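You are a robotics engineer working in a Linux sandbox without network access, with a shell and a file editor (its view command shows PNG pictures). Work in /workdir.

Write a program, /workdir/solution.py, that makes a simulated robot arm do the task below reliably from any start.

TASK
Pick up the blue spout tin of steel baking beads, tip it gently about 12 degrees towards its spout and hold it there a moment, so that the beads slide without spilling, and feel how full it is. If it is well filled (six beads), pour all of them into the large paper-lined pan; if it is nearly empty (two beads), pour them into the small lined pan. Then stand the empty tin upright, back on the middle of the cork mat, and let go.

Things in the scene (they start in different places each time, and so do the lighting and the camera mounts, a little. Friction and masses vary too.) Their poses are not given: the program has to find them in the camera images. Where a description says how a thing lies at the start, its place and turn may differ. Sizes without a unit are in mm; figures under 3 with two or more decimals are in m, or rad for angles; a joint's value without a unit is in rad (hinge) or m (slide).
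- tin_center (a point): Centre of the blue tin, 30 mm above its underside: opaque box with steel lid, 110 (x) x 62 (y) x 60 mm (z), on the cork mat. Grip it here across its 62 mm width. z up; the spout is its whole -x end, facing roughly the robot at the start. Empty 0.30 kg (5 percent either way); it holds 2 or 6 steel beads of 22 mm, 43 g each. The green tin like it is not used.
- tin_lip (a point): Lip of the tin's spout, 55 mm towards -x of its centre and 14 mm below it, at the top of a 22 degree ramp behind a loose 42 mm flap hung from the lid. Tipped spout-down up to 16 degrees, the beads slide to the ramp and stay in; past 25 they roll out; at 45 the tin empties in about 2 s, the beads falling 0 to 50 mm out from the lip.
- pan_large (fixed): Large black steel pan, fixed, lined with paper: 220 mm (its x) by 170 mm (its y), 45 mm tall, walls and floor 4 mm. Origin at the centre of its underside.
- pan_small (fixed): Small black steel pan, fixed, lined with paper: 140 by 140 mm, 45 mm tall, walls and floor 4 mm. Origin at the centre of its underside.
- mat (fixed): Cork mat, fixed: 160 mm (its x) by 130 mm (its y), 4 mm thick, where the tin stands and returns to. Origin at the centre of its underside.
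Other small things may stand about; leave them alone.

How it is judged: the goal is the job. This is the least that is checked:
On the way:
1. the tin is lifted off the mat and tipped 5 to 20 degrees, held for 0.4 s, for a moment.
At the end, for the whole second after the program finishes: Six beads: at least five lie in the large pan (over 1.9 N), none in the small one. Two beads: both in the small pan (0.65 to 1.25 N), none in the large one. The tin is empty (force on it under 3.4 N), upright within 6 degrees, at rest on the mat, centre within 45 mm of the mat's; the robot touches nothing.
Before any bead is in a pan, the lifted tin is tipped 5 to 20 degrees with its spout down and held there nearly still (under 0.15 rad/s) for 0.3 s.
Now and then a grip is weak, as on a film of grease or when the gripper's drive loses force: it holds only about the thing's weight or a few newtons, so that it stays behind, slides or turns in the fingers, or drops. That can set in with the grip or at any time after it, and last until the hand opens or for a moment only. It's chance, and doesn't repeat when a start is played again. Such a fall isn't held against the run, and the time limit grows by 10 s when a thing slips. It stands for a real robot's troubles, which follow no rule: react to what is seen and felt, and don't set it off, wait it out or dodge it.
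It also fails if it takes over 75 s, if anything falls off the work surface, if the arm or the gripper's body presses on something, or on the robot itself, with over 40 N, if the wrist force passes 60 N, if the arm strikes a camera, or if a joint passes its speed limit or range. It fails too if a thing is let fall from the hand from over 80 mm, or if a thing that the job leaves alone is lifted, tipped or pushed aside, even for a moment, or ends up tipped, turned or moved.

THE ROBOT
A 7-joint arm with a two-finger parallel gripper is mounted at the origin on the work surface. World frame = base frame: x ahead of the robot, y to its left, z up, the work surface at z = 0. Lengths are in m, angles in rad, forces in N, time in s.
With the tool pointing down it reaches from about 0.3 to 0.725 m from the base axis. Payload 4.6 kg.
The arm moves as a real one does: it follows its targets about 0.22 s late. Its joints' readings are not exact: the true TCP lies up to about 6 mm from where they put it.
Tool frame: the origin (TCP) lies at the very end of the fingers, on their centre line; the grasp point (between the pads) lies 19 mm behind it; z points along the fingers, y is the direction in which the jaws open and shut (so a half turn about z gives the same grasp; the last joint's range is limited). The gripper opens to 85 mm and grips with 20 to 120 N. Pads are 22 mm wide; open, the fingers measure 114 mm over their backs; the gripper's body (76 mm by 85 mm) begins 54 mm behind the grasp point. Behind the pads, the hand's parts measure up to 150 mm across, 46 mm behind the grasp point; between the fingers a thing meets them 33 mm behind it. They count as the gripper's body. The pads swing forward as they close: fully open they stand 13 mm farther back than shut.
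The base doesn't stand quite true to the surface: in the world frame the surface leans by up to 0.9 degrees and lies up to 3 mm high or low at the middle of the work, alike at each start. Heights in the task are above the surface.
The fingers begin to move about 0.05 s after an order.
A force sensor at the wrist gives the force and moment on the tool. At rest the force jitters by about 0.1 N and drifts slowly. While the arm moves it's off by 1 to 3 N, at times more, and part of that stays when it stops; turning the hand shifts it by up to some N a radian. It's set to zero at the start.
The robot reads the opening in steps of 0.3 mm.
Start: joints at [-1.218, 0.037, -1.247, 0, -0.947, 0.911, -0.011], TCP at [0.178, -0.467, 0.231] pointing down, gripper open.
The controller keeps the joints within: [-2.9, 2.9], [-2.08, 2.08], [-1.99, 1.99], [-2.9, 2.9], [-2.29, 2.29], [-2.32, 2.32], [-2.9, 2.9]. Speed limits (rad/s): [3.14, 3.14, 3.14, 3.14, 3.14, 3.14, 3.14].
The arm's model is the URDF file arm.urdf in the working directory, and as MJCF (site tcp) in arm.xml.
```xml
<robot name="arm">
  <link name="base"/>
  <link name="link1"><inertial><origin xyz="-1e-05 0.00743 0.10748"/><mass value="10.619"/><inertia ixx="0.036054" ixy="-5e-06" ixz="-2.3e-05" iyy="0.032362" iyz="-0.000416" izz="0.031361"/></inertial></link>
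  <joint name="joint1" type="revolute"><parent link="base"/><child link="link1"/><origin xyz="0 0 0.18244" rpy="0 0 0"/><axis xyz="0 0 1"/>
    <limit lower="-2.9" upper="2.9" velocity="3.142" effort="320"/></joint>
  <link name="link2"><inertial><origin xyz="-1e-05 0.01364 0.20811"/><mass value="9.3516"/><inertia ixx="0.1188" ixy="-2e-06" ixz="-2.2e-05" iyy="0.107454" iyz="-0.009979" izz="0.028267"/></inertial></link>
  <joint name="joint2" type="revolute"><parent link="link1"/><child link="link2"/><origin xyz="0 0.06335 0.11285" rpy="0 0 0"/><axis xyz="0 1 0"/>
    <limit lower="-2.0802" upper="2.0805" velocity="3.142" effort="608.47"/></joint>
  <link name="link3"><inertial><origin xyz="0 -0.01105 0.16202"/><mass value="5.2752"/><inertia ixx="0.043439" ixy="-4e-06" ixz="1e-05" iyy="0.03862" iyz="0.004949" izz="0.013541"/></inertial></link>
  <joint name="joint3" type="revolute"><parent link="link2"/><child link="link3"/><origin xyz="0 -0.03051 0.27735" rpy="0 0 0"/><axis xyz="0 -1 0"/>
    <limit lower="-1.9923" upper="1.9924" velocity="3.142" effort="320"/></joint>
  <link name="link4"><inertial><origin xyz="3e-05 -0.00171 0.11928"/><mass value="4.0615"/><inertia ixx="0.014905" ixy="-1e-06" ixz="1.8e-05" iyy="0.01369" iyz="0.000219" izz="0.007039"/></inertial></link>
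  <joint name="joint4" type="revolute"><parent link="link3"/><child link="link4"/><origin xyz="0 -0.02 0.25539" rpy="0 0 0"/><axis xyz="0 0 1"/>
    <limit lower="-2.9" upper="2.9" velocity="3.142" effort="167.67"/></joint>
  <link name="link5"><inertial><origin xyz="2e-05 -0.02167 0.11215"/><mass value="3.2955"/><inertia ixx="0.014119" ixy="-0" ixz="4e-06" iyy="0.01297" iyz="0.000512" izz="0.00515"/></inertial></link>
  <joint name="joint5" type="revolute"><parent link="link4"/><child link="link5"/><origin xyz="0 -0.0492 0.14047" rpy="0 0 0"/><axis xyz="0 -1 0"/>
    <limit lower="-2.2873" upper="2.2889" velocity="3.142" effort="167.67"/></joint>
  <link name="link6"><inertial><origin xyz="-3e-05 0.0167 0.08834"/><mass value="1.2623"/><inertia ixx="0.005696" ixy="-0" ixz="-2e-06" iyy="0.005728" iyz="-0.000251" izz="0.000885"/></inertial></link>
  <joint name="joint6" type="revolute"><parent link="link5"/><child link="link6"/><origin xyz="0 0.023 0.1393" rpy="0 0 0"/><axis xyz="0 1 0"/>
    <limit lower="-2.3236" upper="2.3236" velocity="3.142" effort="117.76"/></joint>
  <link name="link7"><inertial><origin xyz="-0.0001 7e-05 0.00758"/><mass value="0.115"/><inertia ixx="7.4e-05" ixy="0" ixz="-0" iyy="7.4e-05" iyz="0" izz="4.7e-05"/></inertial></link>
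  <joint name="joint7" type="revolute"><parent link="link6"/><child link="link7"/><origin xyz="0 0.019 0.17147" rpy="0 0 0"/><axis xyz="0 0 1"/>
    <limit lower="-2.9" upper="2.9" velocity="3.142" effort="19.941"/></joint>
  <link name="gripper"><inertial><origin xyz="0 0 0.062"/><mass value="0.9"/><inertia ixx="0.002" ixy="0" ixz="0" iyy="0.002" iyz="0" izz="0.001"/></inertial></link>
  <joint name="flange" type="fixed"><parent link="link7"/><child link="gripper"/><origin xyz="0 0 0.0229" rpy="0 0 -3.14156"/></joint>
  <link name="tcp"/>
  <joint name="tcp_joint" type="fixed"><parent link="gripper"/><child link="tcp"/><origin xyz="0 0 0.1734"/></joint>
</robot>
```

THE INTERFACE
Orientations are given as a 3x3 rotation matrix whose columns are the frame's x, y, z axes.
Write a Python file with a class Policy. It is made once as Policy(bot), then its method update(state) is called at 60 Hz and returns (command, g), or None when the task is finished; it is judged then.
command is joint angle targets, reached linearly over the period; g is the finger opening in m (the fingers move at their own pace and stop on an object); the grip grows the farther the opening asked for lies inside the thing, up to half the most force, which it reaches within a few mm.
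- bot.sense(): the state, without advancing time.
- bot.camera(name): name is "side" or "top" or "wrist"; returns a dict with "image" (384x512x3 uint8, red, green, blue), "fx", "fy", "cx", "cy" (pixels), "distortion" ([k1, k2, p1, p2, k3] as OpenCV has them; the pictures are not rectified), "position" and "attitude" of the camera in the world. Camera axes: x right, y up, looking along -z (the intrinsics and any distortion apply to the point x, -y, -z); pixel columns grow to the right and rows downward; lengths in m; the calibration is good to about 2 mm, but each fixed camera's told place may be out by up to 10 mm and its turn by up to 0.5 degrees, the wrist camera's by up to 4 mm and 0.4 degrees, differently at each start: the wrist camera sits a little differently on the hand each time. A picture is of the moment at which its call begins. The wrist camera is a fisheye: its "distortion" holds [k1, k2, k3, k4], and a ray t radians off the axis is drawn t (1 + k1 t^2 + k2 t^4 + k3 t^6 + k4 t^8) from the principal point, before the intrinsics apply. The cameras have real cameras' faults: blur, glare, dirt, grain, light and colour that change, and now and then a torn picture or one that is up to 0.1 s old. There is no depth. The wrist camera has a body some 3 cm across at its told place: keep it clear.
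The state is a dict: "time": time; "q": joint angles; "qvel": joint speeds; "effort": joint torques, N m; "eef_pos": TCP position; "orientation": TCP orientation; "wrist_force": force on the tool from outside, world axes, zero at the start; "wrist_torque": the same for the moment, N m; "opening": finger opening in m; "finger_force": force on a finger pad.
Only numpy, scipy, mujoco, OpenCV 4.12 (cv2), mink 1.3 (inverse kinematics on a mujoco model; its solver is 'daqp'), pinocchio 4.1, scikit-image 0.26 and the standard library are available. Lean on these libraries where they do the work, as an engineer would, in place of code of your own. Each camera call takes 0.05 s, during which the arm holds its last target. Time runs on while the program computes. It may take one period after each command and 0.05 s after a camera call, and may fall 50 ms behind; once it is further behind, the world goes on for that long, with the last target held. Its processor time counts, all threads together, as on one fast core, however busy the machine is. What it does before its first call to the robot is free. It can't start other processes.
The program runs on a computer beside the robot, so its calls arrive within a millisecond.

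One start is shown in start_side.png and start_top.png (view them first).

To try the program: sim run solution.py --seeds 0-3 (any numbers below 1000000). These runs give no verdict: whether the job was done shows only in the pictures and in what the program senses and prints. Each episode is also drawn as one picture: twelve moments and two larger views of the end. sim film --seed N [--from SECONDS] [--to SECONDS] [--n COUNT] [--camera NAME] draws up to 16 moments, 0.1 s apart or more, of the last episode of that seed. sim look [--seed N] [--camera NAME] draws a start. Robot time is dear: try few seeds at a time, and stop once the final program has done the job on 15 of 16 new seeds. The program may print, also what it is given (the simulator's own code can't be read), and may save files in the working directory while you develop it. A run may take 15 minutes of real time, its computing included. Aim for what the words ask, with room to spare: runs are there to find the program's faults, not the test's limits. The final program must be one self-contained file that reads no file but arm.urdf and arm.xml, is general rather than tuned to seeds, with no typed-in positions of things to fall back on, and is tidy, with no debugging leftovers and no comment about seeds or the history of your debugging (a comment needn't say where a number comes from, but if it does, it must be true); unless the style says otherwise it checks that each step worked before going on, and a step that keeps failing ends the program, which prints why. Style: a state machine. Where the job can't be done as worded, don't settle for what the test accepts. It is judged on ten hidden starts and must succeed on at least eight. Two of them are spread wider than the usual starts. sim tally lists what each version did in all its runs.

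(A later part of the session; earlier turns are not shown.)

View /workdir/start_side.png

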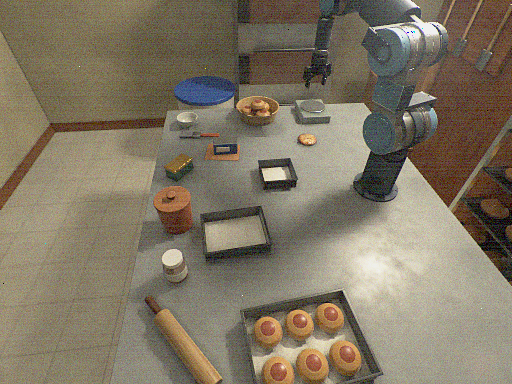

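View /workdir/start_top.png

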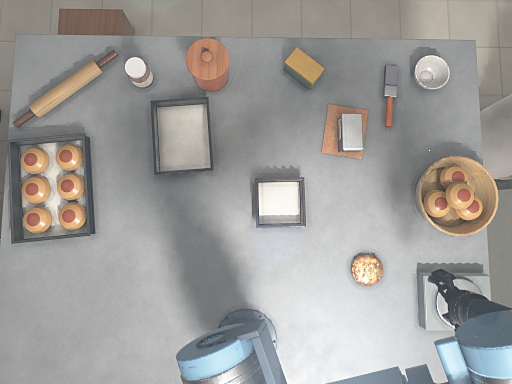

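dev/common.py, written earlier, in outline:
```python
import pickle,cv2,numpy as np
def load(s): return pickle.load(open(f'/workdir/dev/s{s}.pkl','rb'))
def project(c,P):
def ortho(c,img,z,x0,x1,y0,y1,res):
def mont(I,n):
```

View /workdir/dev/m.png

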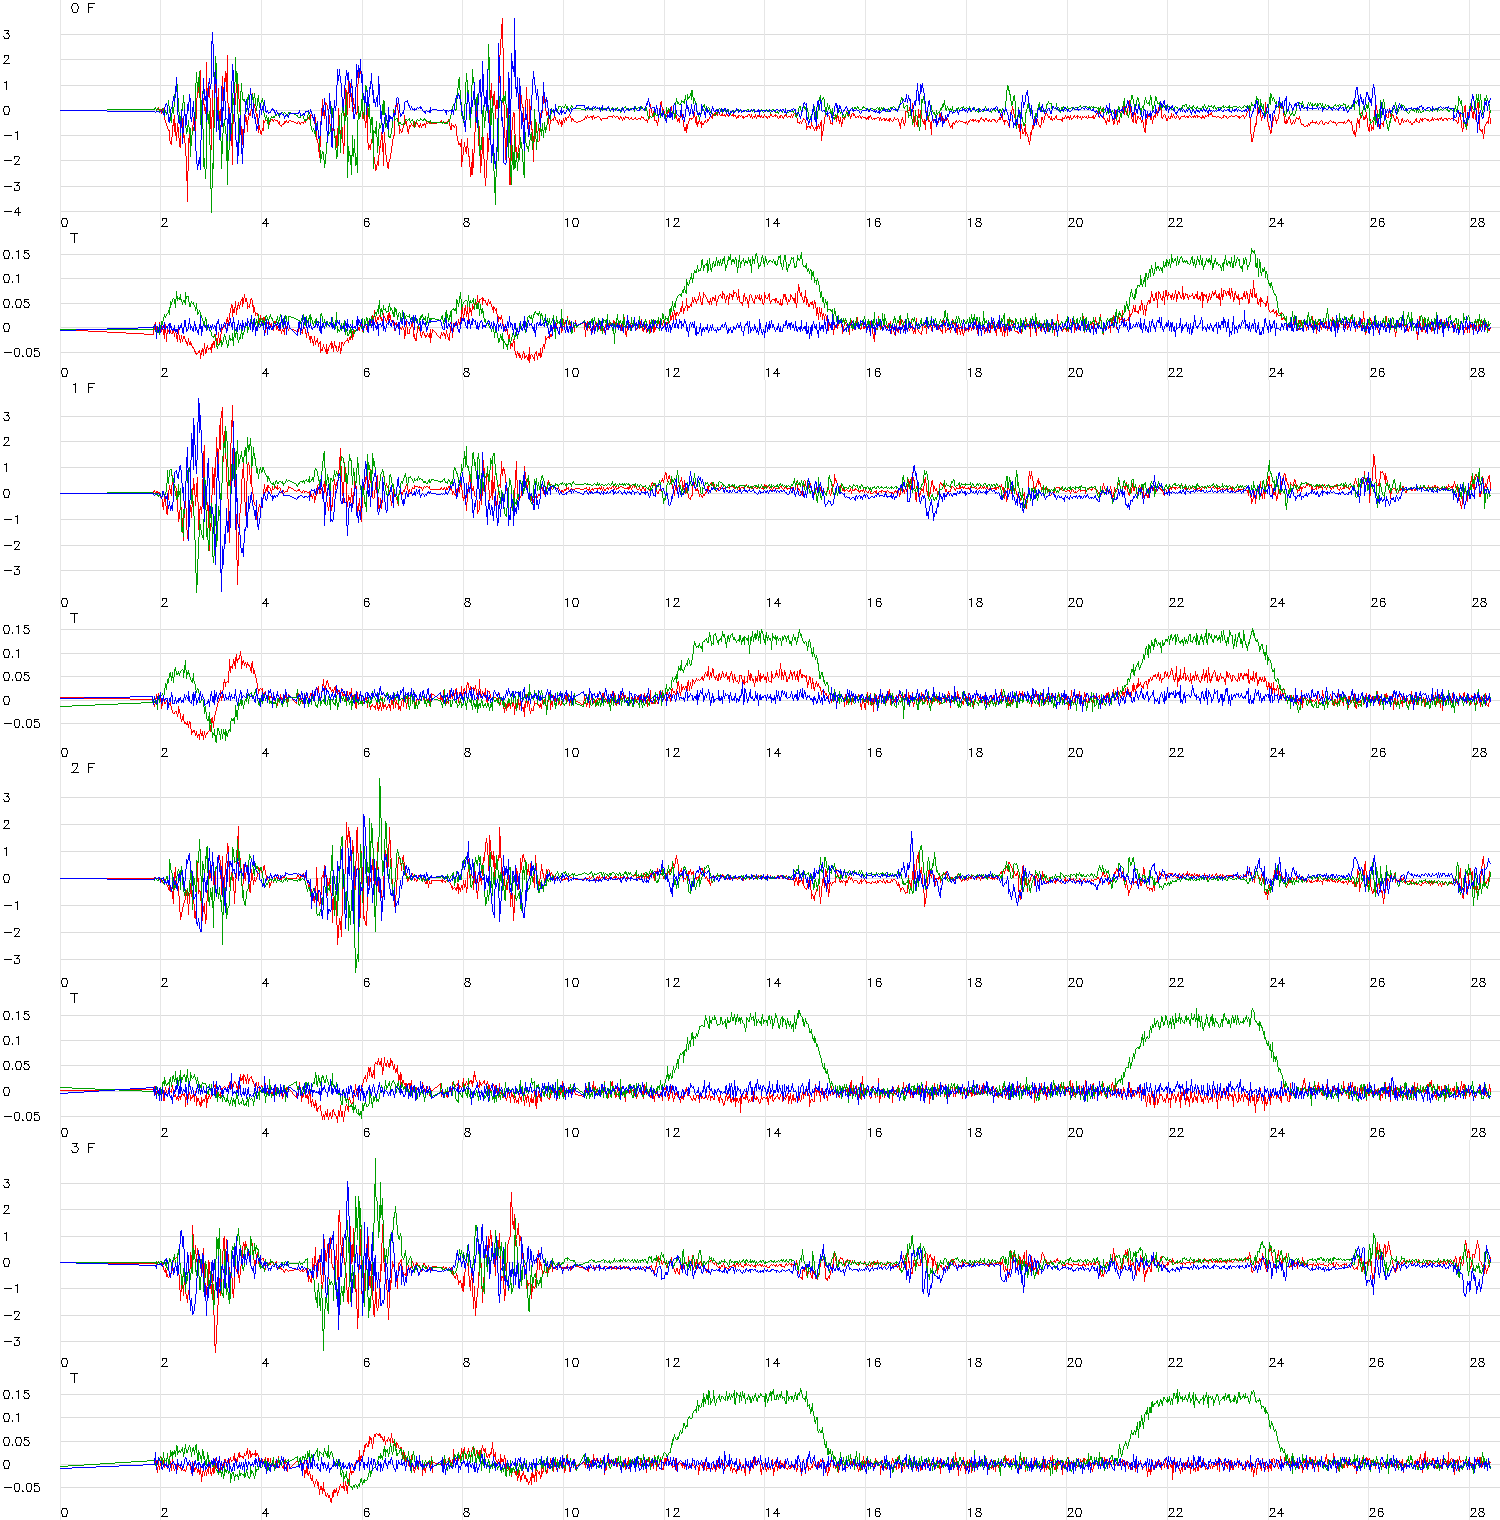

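```bash
cd /workdir/dev; cat > a_head.py <<'E'
"""Weigh the blue tin of baking beads by feel, pour it into the pan that suits its filling, and put it back.

The top camera proposes where the mat and the pans are, and the wrist camera measures them and the tin.
Policy is a state machine: each state is a generator that yields once per control period and returns
the next state.
"""
import itertools
from collections import Counter, deque
from dataclasses import dataclass, field

import cv2
import mink
import mujoco
import numpy as np
from scipy.interpolate import BPoly
from scipy.ndimage import gaussian_filter1d
from scipy.optimize import least_squares
from scipy.spatial.transform import Rotation

cv2.setNumThreads(1)

# Things: sizes in m, weights in N.
TIN = np.array([0.110, 0.062, 0.060])
MAT = np.array([0.160, 0.130, 0.004])
PANS = {"large": np.array([0.220, 0.170, 0.045]), "small": np.array([0.140, 0.140, 0.045])}
PAN_WALL = 0.004
PAN_FOR = {6: "large", 2: "small"}
TIN_WEIGHT = 0.30 * 9.81
BEAD_WEIGHT = 0.043 * 9.81

UP = np.array([0.0, 0.0, 1.0])


# ---------------------------------------------------------------- geometry

def turn(axis, angle):
    return Rotation.from_euler(axis, angle).as_matrix()


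def wrap(angle, period=2 * np.pi):
    return (angle + period / 2) % period - period / 2


@dataclass
class Pose:
    position: np.ndarray
    rotation: np.ndarray = field(default_factory=lambda: np.eye(3))

    @classmethod
    def at(cls, position, heading, tip=0.0):
        """A frame turned by `heading` about the vertical, with its -x end tipped down by `tip`."""
        return cls(np.array(position, float), turn("z", heading) @ turn("y", -tip))

    @property
    def heading(self):
        return np.arctan2(-self.rotation[0, 1], self.rotation[1, 1])

    @property
    def tip(self):
        return np.arctan2(self.rotation[2, 0], self.rotation[2, 2])

    @property
    def lean(self):
        return np.arccos(np.clip(self.rotation[2, 2], -1, 1))

    @property
    def bearing(self):
        """Direction in which the frame lies, seen from the robot's base."""
        return np.arctan2(self.position[1], self.position[0])

    def __matmul__(self, other):
        return Pose(self.place(other.position), self.rotation @ other.rotation)

    def inverse(self):
        return Pose(-self.rotation.T @ self.position, self.rotation.T)

    def place(self, points):
        return np.asarray(points) @ self.rotation.T + self.position

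    def shifted(self, x=0.0, y=0.0, z=0.0):
        return Pose(self.place([x, y, z]), self.rotation)

    def raised(self, height):
        return Pose(self.position + height * UP, self.rotation)

    def facing(self, heading):
        """This frame or its half turn about z, whichever is nearer to the heading."""
        if abs(wrap(self.heading - heading)) <= np.pi / 2:
            return self
        return Pose(self.position, self.rotation @ turn("z", np.pi))

    def gap(self, other):
        """Distance and angle to another pose."""
        return (np.linalg.norm(other.position - self.position),
                Rotation.from_matrix(other.rotation @ self.rotation.T).magnitude())

    def towards(self, goal, share):
        swing = Rotation.from_matrix(goal.rotation @ self.rotation.T).as_rotvec()
        return Pose(self.position + share * (goal.position - self.position),
                    Rotation.from_rotvec(share * swing).as_matrix() @ self.rotation)

E
cat > a_vision.py <<'E'

# ---------------------------------------------------------------- vision

class View:
    """A calibrated picture. It is the median of several frames, which drops grain and torn frames."""

    def __init__(self, frames):
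        last = frames[-1]
        self.image = np.sort([f["image"] for f in frames], axis=0)[len(frames) // 2].astype(np.float32)
        self.position = np.array(last["position"])
        self.axes = np.array(last["attitude"]) * [1, -1, -1]
        self.matrix = np.array([[last["fx"], 0, last["cx"]], [0, last["fy"], last["cy"]], [0, 0, 1]])
        self.distortion = np.array(last["distortion"], float)
        self.lens = cv2.fisheye if len(self.distortion) == 4 else cv2

    def project(self, points):
        local = ((points - self.position) @ self.axes).reshape(-1, 1, 3)
        pixels = self.lens.projectPoints(local, np.zeros(3), np.zeros(3), self.matrix, self.distortion)[0]
        return pixels.reshape(*points.shape[:-1], 2)

    def sample(self, pixels):
        return cv2.remap(self.image, np.float32(pixels), None, cv2.INTER_LINEAR, borderMode=cv2.BORDER_REPLICATE)


class Plan:
    """A view laid onto the xy plane of a frame, `reach` to each side; rows run along x, columns along y."""

    def __init__(self, view, frame, reach, step):
        self.corner, self.step = frame.shifted(-reach, -reach), step
        along_x, along_y = frame.rotation.T[:2] * step
        to_camera = view.axes.T @ np.column_stack([along_y, along_x, self.corner.position - view.position])
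        maps = view.lens.initUndistortRectifyMap(view.matrix, view.distortion, np.linalg.inv(to_camera), np.eye(3),
                                                 (int(2 * reach / step),) * 2, cv2.CV_32FC1)
        self.image = view.sample(np.dstack(maps))
        self.grey = cv2.cvtColor(self.image, cv2.COLOR_RGB2GRAY) + 10
        warmth = (self.image[..., 0] - self.image[..., 2]) / self.grey
        red, green, blue = np.median(view.image[::16, ::16], axis=(0, 1))
        self.cork = np.clip((cv2.blur(warmth, (3, 3)) - (red - blue) / (green + 10)) / 0.24, 0, 1)

    def mean(self, feature, size, offset=(0, 0)):
        """At every pixel, the mean of a feature over a rectangle whose centre lies `offset` from it."""
        rows, columns = (2 * int(length / self.step / 2) + 1 for length in size[:2])
        return np.roll(cv2.blur(feature, (columns, rows)), [-round(o / self.step) for o in offset], (0, 1))

    def sides(self, feature, size, outward, width=0.0):
        """The same for four strips along the sides of a rectangle, `outward` beyond them."""
        return np.array([self.mean(feature, (width, 0.8 * size[1]), (s * (size[0] / 2 + outward), 0)) for s in (1, -1)]
                        + [self.mean(feature, (0.8 * size[0], width), (0, s * (size[1] / 2 + outward))) for s in (1, -1)])


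def all_round(sides):
    """Score for four sides that favours an outline with none missing."""
    return (sides.min(0) + 2 * sides.mean(0)) / 3


def pan_score(plan, size):
    """Dark walls, darker than the table outside, round plain pale paper."""
    light = np.log(plan.grey)
    wall = np.minimum(plan.sides(light, size, -0.004), plan.sides(light, size, 0.002))
    inside = np.clip((plan.sides(light, size, -0.022, 0.012) - wall) / 0.5, -1, 1)
    outside = np.clip((plan.sides(light, size, 0.018, 0.012) - wall) / 0.25, -1, 1)
    return (2 * all_round(inside) + all_round(outside)) / 3 - 0.5 * plan.mean(plan.cork ** 2, size - 0.04)


def mat_score(plan):
    """A border of cork, with none outside it nor in the middle, where the tin stands."""
    border = plan.sides(plan.cork, MAT, -0.009, 0.012) - plan.sides(plan.cork, MAT, 0.010)
    return all_round(border) - 0.5 * plan.mean(plan.cork, (0.04, 0.04))


def lid_score(plan):
    """A step of colour along every side of the lid, with no step and no cork within."""
    def steps(outward):
        change = plan.sides(light, TIN, outward + 0.002) - plan.sides(light, TIN, outward - 0.002)
        return np.tanh(np.sqrt(np.einsum("...c,...c", change, change)) / 0.3)

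    light = np.log(plan.image + 10)
    return all_round(steps(0.0) - 0.5 * steps(-0.010)) - 0.5 * plan.mean(plan.cork ** 2, TIN - 0.006)


def search(view, score, frames, reach, step, margin):
    """The best place in each frame's plane, within `reach` of its origin, best first."""
    found = []
    for frame in frames:
        plan = Plan(view, frame, reach + margin, step)
        scores = score(plan)
        disc = cv2.circle(np.zeros(scores.shape, np.uint8), (len(scores) // 2,) * 2, int(reach / step), 1, -1)
        _, best, _, (column, row) = cv2.minMaxLoc(scores, disc)
        found.append((best, plan.corner.shifted(row * step, column * step)))
        found[-1][1].score=best #DEV
    return [pose for _, pose in sorted(found, key=lambda entry: -entry[0])]


def distinct(poses, count, spacing):
    kept = []
    for pose in poses:
        if len(kept) < count and all(np.linalg.norm(pose.position - k.position) > spacing for k in kept):
            kept.append(pose)
    return kept


def outline(size, z, spacing=0.008):
    """Points round a level rectangle, and the direction of the edge at each."""
    corners = np.array([[1, 1, 0], [-1, 1, 0], [-1, -1, 0], [1, -1, 0]]) * size / 2 + z * UP
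    edges = []
    for start, end in zip(corners, np.roll(corners, 1, axis=0)):
        length = np.linalg.norm(end - start)
        edges += [(point, (end - start) / length) for point in np.linspace(start, end, int(length / spacing))[1:-1]]
    return np.array(edges)


def nearest_edges(view, pose, edges, reach):
    """For each model point: the picture's edge within `reach` pixels, its normal, and whether it is clear."""
    pixels = view.project(pose.place(edges[:, 0]))
    along = view.project(pose.place(edges[:, 0] + 0.001 * edges[:, 1])) - pixels
    along /= np.linalg.norm(along, axis=1, keepdims=True)
    normals = along[:, ::-1] * [1, -1]
    offsets = np.arange(-reach - 2, reach + 2.1, 0.5)
    across = pixels[:, None] + offsets[:, None] * normals[:, None]
    profiles = np.log(np.mean([view.sample(across + k * along[:, None]) for k in range(-3, 4)], axis=0) + 10)
    slopes = np.linalg.norm(gaussian_filter1d(profiles, 1.6, axis=1, order=1), axis=2)
    peaks = (slopes >= np.roll(slopes, 1, axis=1)) & (slopes >= np.roll(slopes, -1, axis=1))
    best = (peaks * np.sqrt(slopes) * np.exp(-0.5 * (offsets / reach) ** 2)).argmax(axis=1)
    rows = np.arange(len(best))
    return across[rows, best], normals, slopes[rows, best] > 0.012


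def fit(views, pose, edges, free=(0, 1, 2, 5)):
    """Move a model onto the edges in the views; returns its pose and the share of its points that lie on one.

    `free` picks from the shifts along (0-2) and the turns about (3-5) the model's own axes.
    """
    def moved(values):
        change = np.zeros(6)
        change[list(free)] = values
        return pose @ Pose(change[:3], Rotation.from_rotvec(change[3:]).as_matrix())

    def misses(values):
        points = moved(values).place(edges[:, 0])
        return np.concatenate([((view.project(points) - found) * normals).sum(1)[clear]
                               for view, (found, normals, clear) in zip(views, seen)])

    rest = np.zeros(len(free))
    spread = np.array([0.01] * 3 + [0.2] * 3)[list(free)]
    for reach in (7, 4, 2):
        seen = [nearest_edges(view, pose, edges, reach) for view in views]
        pose = moved(least_squares(lambda v: np.r_[misses(v), v / spread], rest, x_scale=spread,
                                   loss="soft_l1", f_scale=0.7, max_nfev=12).x)
    return pose, np.sum(np.abs(misses(rest)) < 1.5) / (len(edges) * len(views))


def level_frames(position, headings):
    return [Pose.at(position, heading) for heading in headings]


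def propose(view, name):
    """Likely places of the mat or a pan in a view of the bench ahead of the robot, best first."""
    size = PANS.get(name, MAT)
    score = mat_score if name == "mat" else lambda plan: pan_score(plan, size)
    headings = np.radians(np.arange(0, 90 if size[0] == size[1] else 180, 6))
    found = search(view, score, level_frames([0.5, 0, size[2] / 2], headings), 0.55, 0.005, 0.13)
    return distinct([pose for pose in found if 0.28 < np.hypot(*pose.position[:2]) < 0.82], 3, 0.06)


def measure(view, name, guess):
    """Pose of the underside of the mat or a pan in a wrist view, and how well it fits."""
    size = PANS.get(name, MAT)
    if name == "mat":
        score, edges = mat_score, outline(MAT, MAT[2])
    else:
        score = lambda plan: pan_score(plan, size)
        edges = np.concatenate([outline(size, size[2]), outline(size - 2 * PAN_WALL, PAN_WALL)])
    frames = level_frames(guess.position, guess.heading + np.radians(np.arange(-9, 10, 3)))
    rough = search(view, score, frames, 0.04, 0.002, 0.14)[0]
    return fit([view], rough.raised(-size[2] / 2), edges)


LID = outline(TIN, TIN[2] / 2, 0.005)


def measure_standing_tin(view, guess):
    """Pose of the centre of a tin that stands near the guess, and how well it fits."""
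    frames = level_frames(guess.position + TIN[2] / 2 * UP, np.radians(np.arange(0, 180, 4)))
    lids = distinct(search(view, lid_score, frames, 0.06, 0.0015, 0.07), 3, 0.004)
    return max((fit([view], lid.shifted(z=-TIN[2] / 2), LID) for lid in lids), key=lambda result: result[1])

E
cat > t3.py <<'E'
from common import *
import time
exec(open('a_head.py').read());exec(open('a_vision.py').read())
np.set_printoptions(precision=4,suppress=True)
P={}
for s in range(24):
    d=load(s);t=time.process_time();v=View(d['top'][:3]);out=''
    for n in('large','small','mat'):
        c=propose(v,n);P[s,n]=c[0];out+=f'{c[0].position[:2].round(3)} {np.degrees(c[0].heading):4.0f} '+'/'.join(f'{x.score:.2f}' for x in c[:2])+' | '
    print(s,out,round(time.process_time()-t,2))
I=[]
def draw(im,v,p,e,c=(255,0,0)):
    for u in v.project(p.place(e[:,0])): cv2.circle(im,tuple(np.int32((u*2+.5)*16)),20,c,-1,cv2.LINE_AA,4)
for s in range(4):
    log,p=pickle.load(open(f'w{s}.pkl','rb'))
    for n in('large','small','mat'):
        t=time.process_time();v=View(p[n]);r,q=measure(v,n,P[s,n]);print(s,n,r.position,r.position-P[s,n].position,round(q,2),round(time.process_time()-t,2))
        im=cv2.resize(v.image,None,fx=2,fy=2).astype(np.uint8);sz=PANS.get(n,MAT);draw(im,v,r,outline(sz,sz[2]))
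        if n=='mat':
            t=time.process_time();T,q=measure_standing_tin(v,r.raised(.034));print('  tin',T.position-r.position,q,round(time.process_time()-t,2));draw(im,v,T,LID,(0,255,0))
        else: draw(im,v,r,outline(sz-.008,.004))
        I.append(im[:560,220:820,::-1])
cv2.imwrite('m.png',mont(I,3))
E
python t3.py
```

View /workdir/dev/m.png

```text
0 [0.6   0.005]   -0 0.85/0.39 | [0.46  0.381]   42 1.00 | [ 0.605 -0.292]  162 0.93 |  0.41
1 [0.562 0.205]  174 0.76/0.22 | [0.529 0.013]    6 0.64 | [ 0.449 -0.168]  168 0.78 |  0.37
2 [ 0.469 -0.315]  168 0.91/0.28 | [0.53  0.237]   72 0.93 | [0.48  0.038]  138 0.92 |  0.4
3 [ 0.5  -0.32]   -0 0.99/0.45 | [0.44  0.345]   -0 0.96 | [0.546 0.021]   30 0.96 |  0.34
4 [ 0.475 -0.302]  162 0.89/0.53 | [0.442 0.313]   84 1.00 | [0.533 0.024]    6 0.76 |  0.36
5 [ 0.567 -0.019]  168 0.78/0.26 | [ 0.444 -0.287]   72 0.94 | [0.435 0.293]  174 0.47/0.18 |  0.38
6 [ 0.633 -0.029]  174 0.98/0.40 | [ 0.532 -0.366]   12 0.99 | [0.475 0.34 ]   36 0.60/0.14 |  0.36
7 [0.445 0.085]   -0 0.84/0.47 | [0.576 0.318]   12 1.00 | [ 0.643 -0.257]  162 0.81/0.16 |  0.39
8 [ 0.412 -0.281]   18 0.98/0.33 | [ 0.496 -0.066]   78 0.99 | [0.505 0.275]   18 0.92 |  0.37
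9 [ 0.547 -0.046]  168 1.00/0.29 | [0.484 0.226]   18 0.92/0.33 | [ 0.63  -0.245]  174 0.65 |  0.41
10 [0.456 0.217]   18 1.00/0.33 | [ 0.505 -0.28 ]   -0 0.99 | [ 0.552 -0.031]  174 0.94 |  0.34
11 [ 0.446 -0.326]  174 0.83/0.32 | [ 0.47  -0.092]   60 0.79 | [0.573 0.405]  174 0.58/0.12 |  0.3
12 [0.625 0.125]   -0 0.97/0.48 | [0.424 0.382]   72 1.00 | [ 0.549 -0.231]    6 0.99/0.16 |  0.32
13 [0.557 0.094]   12 0.82/0.31 | [0.475 0.3  ]   -0 0.78 | [ 0.648 -0.17 ]   36 0.99 |  0.34
14 [0.586 0.361]   24 0.92/0.34 | [ 0.495 -0.014]   72 0.98 | [ 0.507 -0.266]  156 0.93 |  0.37
15 [ 0.644 -0.137]   18 1.00/0.40 | [0.504 0.078]   72 0.98 | [0.416 0.263]   24 0.67 |  0.34
16 [0.406 0.131]    6 0.84/0.47 | [0.43  0.329]   18 1.00 | [ 0.546 -0.392]    6 0.84 |  0.37
17 [ 0.548 -0.336]  162 1.00/0.34 | [ 0.559 -0.125]   66 1.00 | [0.435 0.17 ]   -0 0.67/0.16 |  0.37
18 [ 0.454 -0.358]  168 0.98/0.29 | [ 0.564 -0.129]   60 1.00 | [0.637 0.292]  162 0.56 |  0.34
19 [0.5   0.383]   12 0.93/0.28 | [0.5   0.069]   30 0.96 | [ 0.489 -0.244]  162 0.75/0.17 |  0.37
20 [ 0.562 -0.34 ]   12 0.92/0.27 | [ 0.487 -0.016]    6 1.00 | [0.5  0.28]   -0 0.87 |  0.41
21 [0.613 0.116]   12 0.94/0.30 | [ 0.637 -0.226]   84 0.99 | [0.462 0.363]    6 0.60 |  0.37
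22 [0.462 0.031]    6 0.75/0.58 | [ 0.481 -0.203]    6 0.89 | [0.403 0.367]  174 0.93/0.16 |  0.38
23 [ 0.578 -0.378]  144 0.91/0.33 | [0.485 0.185]   -0 0.93 | [ 0.595 -0.015]   -0 0.90 |  0.35
0 large [ 0.5984  0.0066 -0.0022] [-0.0016  0.0016 -0.0247] 0.81 0.06
0 small [0.4509 0.3739 0.0078] [-0.0089 -0.007  -0.0147] 0.54 0.05
0 mat [ 0.5996 -0.2877  0.0028] [-0.0054  0.0041  0.0008] 0.86 0.04
  tin [-0.0125  0.0086  0.0396] 0.9333333333333333 0.34
1 large [ 0.5739  0.1966 -0.008 ] [ 0.0122 -0.0081 -0.0305] 0.63 0.06
1 small [0.5317 0.0066 0.0073] [ 0.0029 -0.0065 -0.0152] 0.92 0.05
1 mat [ 0.4511 -0.177   0.0004] [ 0.0022 -0.009  -0.0016] 0.98 0.04
  tin [ 0.0064 -0.0065  0.0322] 1.0 0.3
2 large [ 0.4542 -0.3149  0.0027] [-0.0145  0.0005 -0.0198] 0.95 0.04
2 small [ 0.5134  0.2384 -0.0061] [-0.0164  0.001  -0.0286] 0.97 0.04
2 mat [0.4685 0.0376 0.0011] [-0.0119 -0.0003 -0.0009] 0.97 0.03
  tin [ 0.0012 -0.004   0.0369] 0.9833333333333333 0.3
3 large [ 0.4973 -0.3192 -0.004 ] [-0.0027  0.0008 -0.0265] 0.63 0.05
3 small [0.4375 0.3502 0.0056] [-0.0025  0.0052 -0.0169] 0.51 0.04
3 mat [0.5447 0.0313 0.0065] [-0.0011  0.0106  0.0045] 0.86 0.04
  tin [-0.0132 -0.004   0.0361] 1.0 0.32
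```

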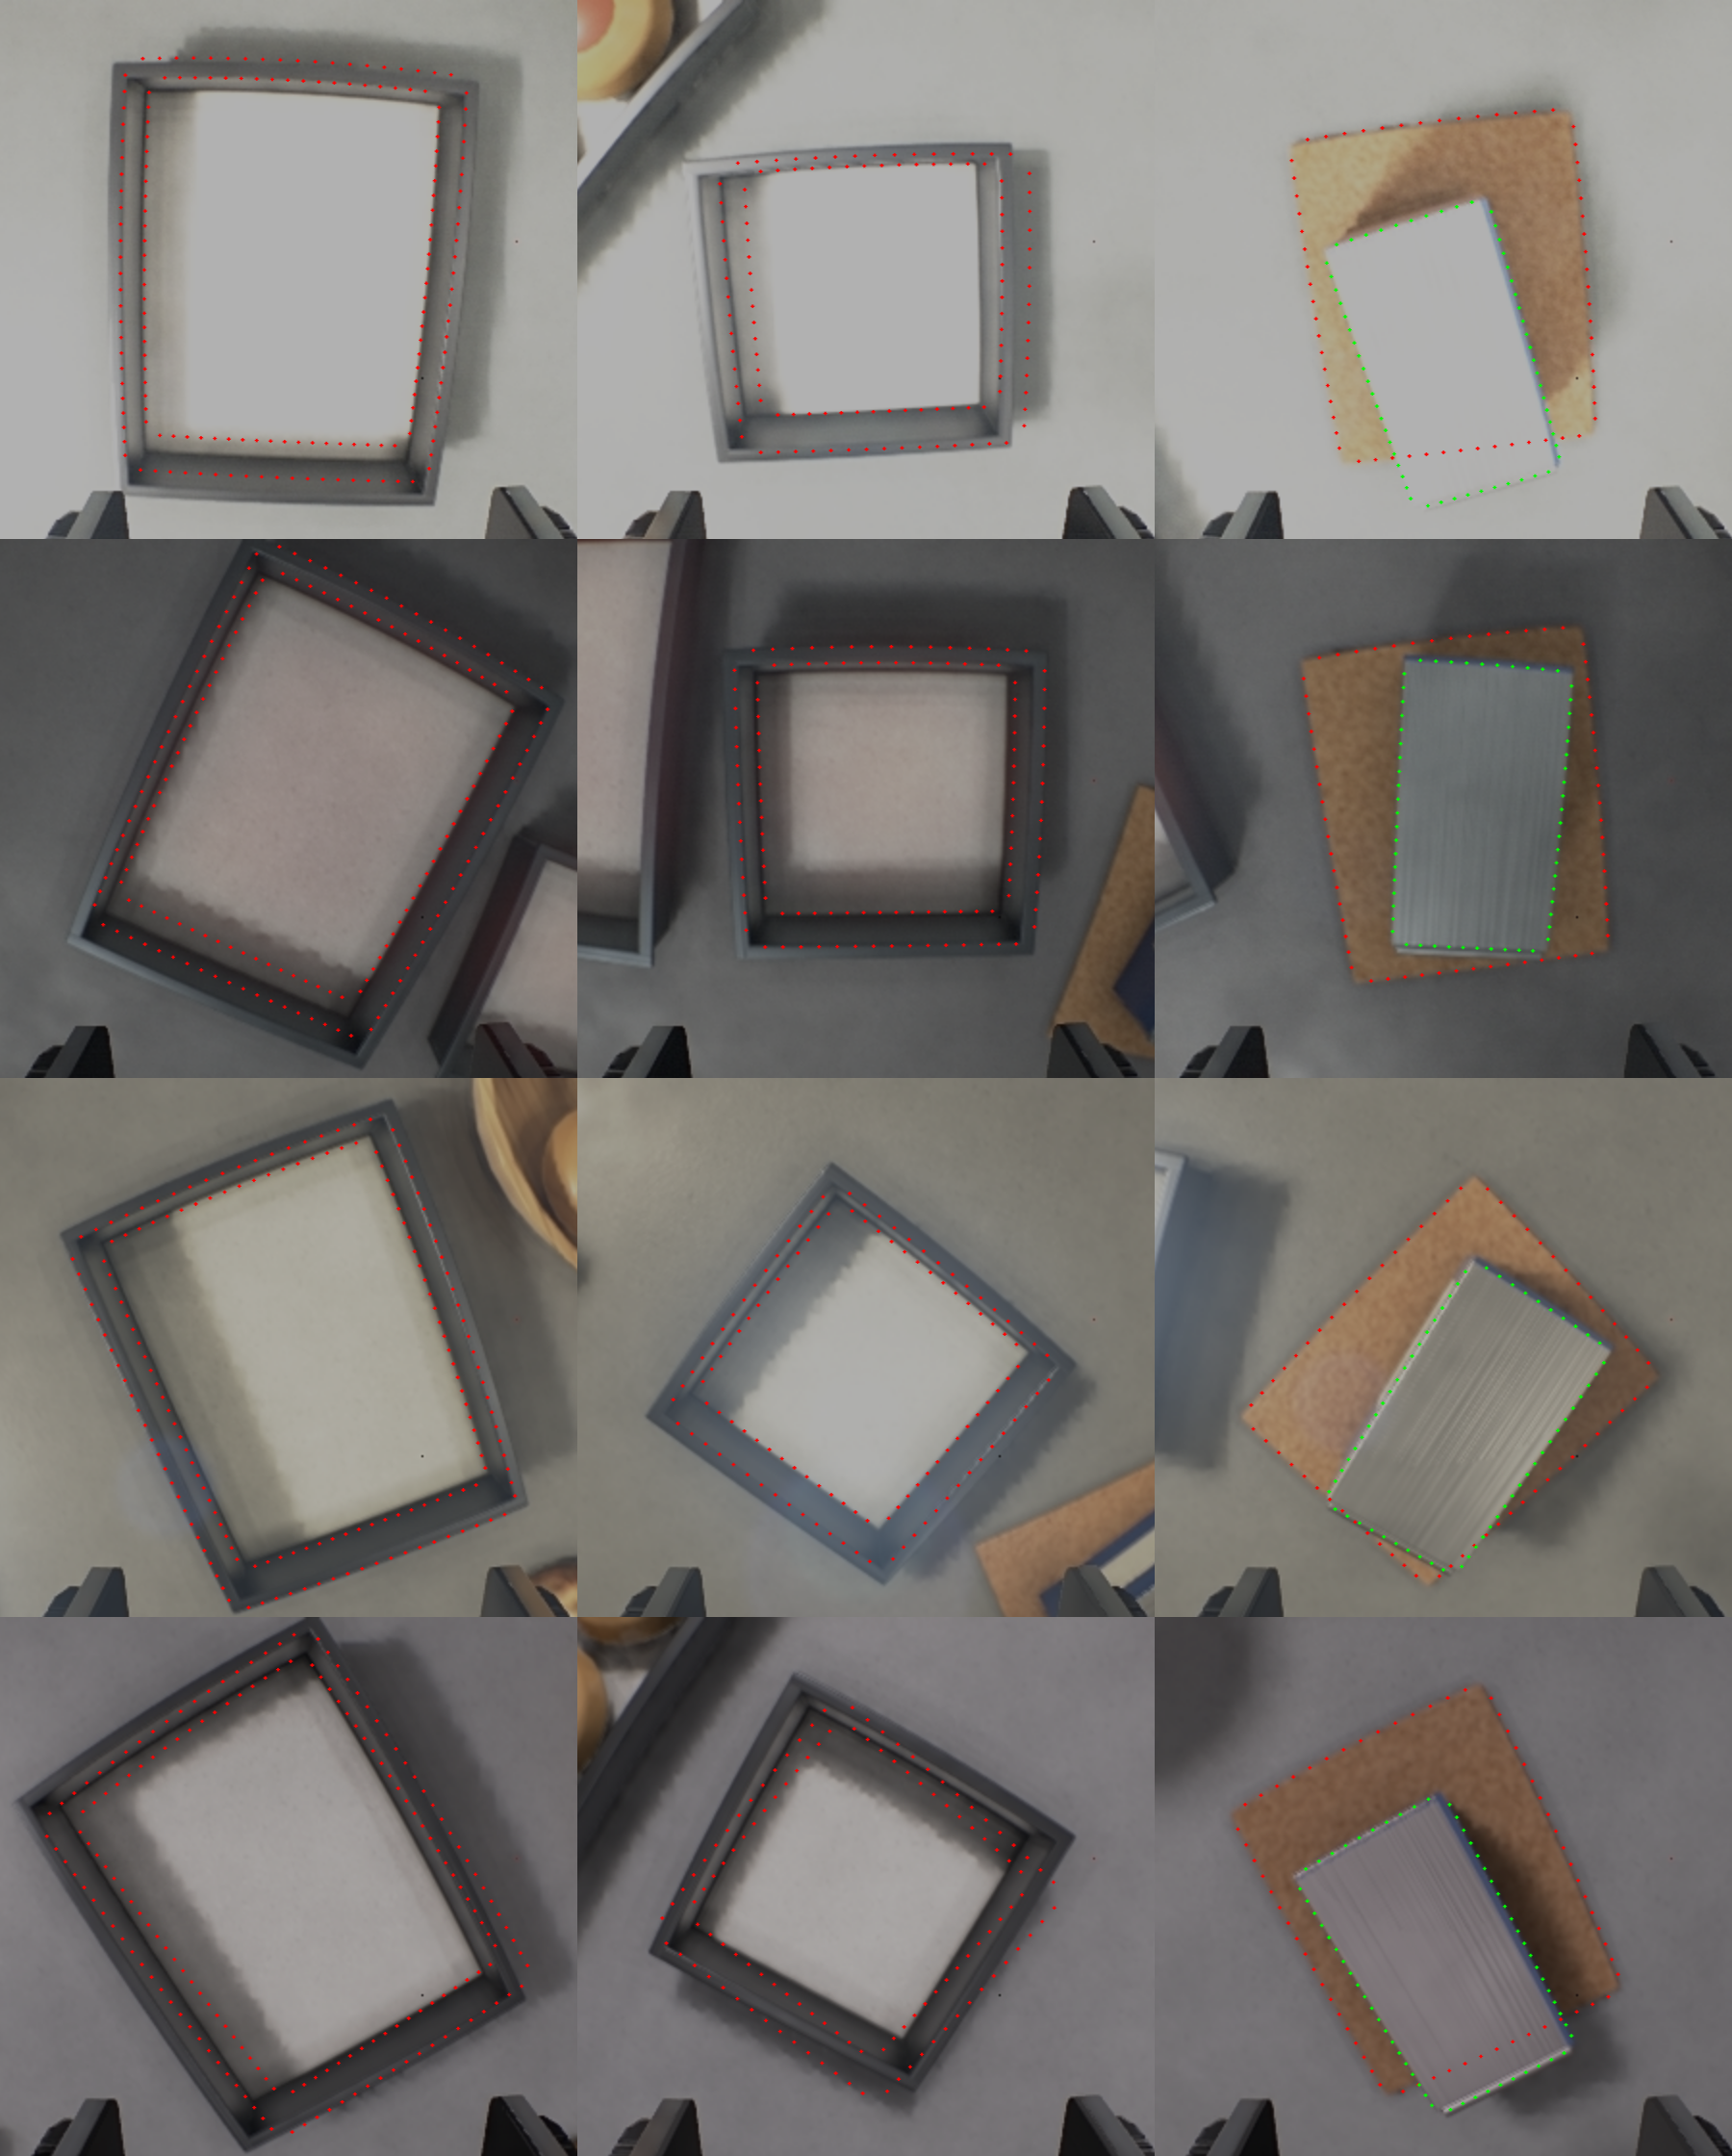

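```bash
cd /workdir/dev; python - <<'E'
s=open('a_vision.py').read()
s=s.replace('''        self.corner, self.step = frame.shifted(-reach, -reach), step
''','''        self.view, self.frame, self.reach, self.step = view, frame, reach, step
        self.corner = frame.shifted(-reach, -reach)
''')
a=s.index("        self.image = view.sample(np.dstack");b=s.index("    def mean(self")
s=s[:a]+'''        self.image = view.sample(np.dstack(maps))
        self.grey = cv2.cvtColor(self.image, cv2.COLOR_RGB2GRAY) + 10

    def raised(self, height):
        return Plan(self.view, self.frame.raised(height), self.reach, self.step)

    @cached_property
    def cork(self):
        """From 0 to 1, how much warmer in colour than the table each pixel is."""
        warmth = (self.image[..., 0] - self.image[..., 2]) / self.grey
        return np.clip((cv2.blur(warmth, (3, 3)) - self.view.table_warmth) / 0.24, 0, 1)

    @cached_property
    def steps(self):
        """From 0 to 1, how sharply the colour changes along x and along y."""
        light = np.log(self.image + 10)
        changes = (cv2.Sobel(light, -1, 0, 1), cv2.Sobel(light, -1, 1, 0))
        return [np.tanh(np.sqrt(cv2.transform(change ** 2, np.ones((1, 3))))) for change in changes]

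'''+s[b:]
a=s.index("    def sides(");b=s.index("def all_round")
s=s[:a]+'''    def sides(self, feature, size, outward, width=0.0):
        """The same for four strips along the sides of a rectangle, `outward` beyond them.

        Of a list of two features, the first is used for the ends and the second for the flanks.
        """
        ends, flanks = feature if isinstance(feature, list) else (feature, feature)
        x, y = size[:2] / 2 + outward
        return np.array([self.mean(ends, (width, 0.8 * size[1]), (offset, 0)) for offset in (x, -x)]
                        + [self.mean(flanks, (0.8 * size[0], width), (0, offset)) for offset in (y, -y)])


'''+s[b:]
a=s.index("    def steps(outward)");b=s.index("def search(")
s=s[:a]+'''    edges = plan.sides(plan.steps, TIN, 0.0) - 0.5 * plan.sides(plan.steps, TIN, -0.010)
    return all_round(edges) - 0.5 * plan.mean(plan.cork ** 2, TIN - 0.006)


'''+s[b:]
s=s.replace('''def mat_score(plan):''','''def pan_edge_score(plan, size):
    """Steps of colour round the paper, in the plan's plane, and round the rim above it."""
    rim = plan.raised(size[2] - PAN_WALL)
    return (plan.sides(plan.steps, size, -PAN_WALL) + rim.sides(rim.steps, size, PAN_RIM)).mean(0)


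def mat_score(plan):''')
s=s.replace('''else cv2

''','''else cv2
        red, green, blue = np.median(self.image[::8, ::8], axis=(0, 1))
        self.table_warmth = (red - blue) / (green + 10)

''',1)
s=s.replace('''        score = lambda plan: pan_score(plan, size)
        edges = np.concatenate([outline(size, size[2])''','''        score = partial(pan_edge_score, size=size)
        edges = np.concatenate([outline(size + 2 * PAN_RIM, size[2])''')
s=s.replace("else lambda plan: pan_score(plan, size)","else partial(pan_score, size=size)")
s=s.replace("level_frames(guess.position, guess.heading + np.radians(np.arange(-9, 10, 3)))","level_frames([*guess.position[:2], PAN_WALL], guess.heading + np.radians(np.arange(-9, 10, 1.5)))")
s=s.replace("rough.raised(-size[2] / 2)","rough.raised(-PAN_WALL)")
open('a_vision.py','w').write(s)
h=open('a_head.py').read().replace("field\n\nimport cv2","field\nfrom functools import cached_property, partial\n\nimport cv2").replace("PAN_WALL = 0.004\n","PAN_WALL = 0.004\nPAN_RIM = 0.003  # overhang of the rolled rim\n")
open('a_head.py','w').write(h)
E
for r in 0.0 0.002 0.004; do echo rim $r; sed "s/^np.set_print/PAN_RIM=$r;np.set_print/;s/range(24)/range(4)/" t3.py | python - | grep -E "large|small"; done; sed "s/range(24)/range(4)/;s/^cv2.imwrite.*/cv2.imwrite('m.png',cv2.resize(mont(I,3),None,fx=.7,fy=.7))/" t3.py | python - | tail -16
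```

View /workdir/dev/m.png

```text
rim 0.0
0 large [ 0.5888  0.007  -0.0006] [-0.0112  0.002  -0.0231] 0.93 0.07
0 small [0.4418 0.3808 0.0014] [-0.0179 -0.0002 -0.0211] 0.82 0.06
1 large [ 0.566   0.1988 -0.0004] [ 0.0043 -0.0059 -0.0229] 0.93 0.07
1 small [ 0.5266  0.0082 -0.0062] [-0.0022 -0.0049 -0.0287] 0.92 0.06
2 large [ 0.4596 -0.3161  0.0028] [-0.0092 -0.0007 -0.0197] 0.93 0.06
2 small [0.5128 0.2405 0.003 ] [-0.017   0.0031 -0.0195] 0.59 0.06
3 large [ 0.5001 -0.3098  0.0019] [ 0.0001  0.0102 -0.0206] 0.74 0.06
3 small [ 0.4441  0.3478 -0.0026] [ 0.0041  0.0028 -0.0251] 0.84 0.07
rim 0.002
0 large [ 0.5875  0.0065 -0.0025] [-0.0125  0.0015 -0.025 ] 0.61 0.08
0 small [0.4439 0.3811 0.0039] [-0.0158  0.0001 -0.0186] 0.7 0.07
1 large [ 0.5667  0.1984 -0.0011] [ 0.0049 -0.0063 -0.0236] 0.71 0.07
1 small [ 0.5266  0.0074 -0.0094] [-0.0022 -0.0056 -0.0319] 0.66 0.08
2 large [ 0.4537 -0.315  -0.0031] [-0.015   0.0004 -0.0256] 0.68 0.07
2 small [0.5129 0.242  0.0023] [-0.0169  0.0046 -0.0202] 0.7 0.08
3 large [ 0.5036 -0.3104  0.0038] [ 0.0036  0.0096 -0.0187] 0.89 0.08
3 small [0.446  0.3538 0.0085] [ 0.006   0.0088 -0.014 ] 0.82 0.07
rim 0.004
0 large [0.5898 0.007  0.0024] [-0.0102  0.002  -0.0201] 0.92 0.07
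0 small [0.4432 0.3821 0.0057] [-0.0165  0.0012 -0.0168] 1.0 0.07
1 large [0.5664 0.1992 0.0044] [ 0.0047 -0.0055 -0.0181] 0.97 0.08
1 small [0.5279 0.0097 0.0028] [-0.0008 -0.0034 -0.0197] 0.92 0.07
2 large [ 0.4562 -0.3177 -0.001 ] [-0.0125 -0.0023 -0.0235] 0.91 0.06
2 small [0.5156 0.2403 0.0039] [-0.0142  0.0029 -0.0186] 0.88 0.07
3 large [ 0.5025 -0.3124  0.0034] [ 0.0025  0.0076 -0.0191] 0.84 0.07
3 small [0.4456 0.3561 0.0067] [ 0.0056  0.0111 -0.0158] 0.98 0.07
0 large [0.5889 0.0068 0.0032] [-0.0111  0.0018 -0.0193] 0.81 0.07
0 small [0.4434 0.3817 0.0066] [-0.0164  0.0008 -0.0159] 0.84 0.06
0 mat [ 0.5995 -0.2876  0.0029] [-0.0054  0.0041  0.0009] 0.86 0.05
  tin [-0.0125  0.0086  0.0395] 0.9333333333333333 0.12
1 large [ 0.5669  0.1981 -0.0013] [ 0.0052 -0.0066 -0.0238] 0.6 0.06
1 small [0.529  0.0099 0.0045] [ 0.0002 -0.0032 -0.018 ] 0.84 0.06
1 mat [ 0.4511 -0.177   0.0004] [ 0.0022 -0.009  -0.0016] 0.98 0.04
  tin [ 0.0064 -0.0065  0.0322] 1.0 0.11
2 large [ 0.4529 -0.3161 -0.0044] [-0.0158 -0.0007 -0.0269] 0.58 0.06
2 small [0.5163 0.2406 0.0056] [-0.0135  0.0032 -0.0169] 0.79 0.06
2 mat [0.4684 0.0377 0.0011] [-0.0119 -0.0003 -0.0009] 0.97 0.04
  tin [ 0.0007 -0.0045  0.0356] 0.95 0.12
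3 large [ 0.5031 -0.3109  0.0034] [ 0.0031  0.0091 -0.0191] 0.89 0.06
3 small [0.4459 0.3566 0.0095] [ 0.0059  0.0116 -0.013 ] 0.97 0.06
3 mat [0.5447 0.0313 0.0068] [-0.0011  0.0106  0.0048] 0.86 0.05
  tin [-0.0132 -0.0039  0.0358] 0.9833333333333333 0.11
```

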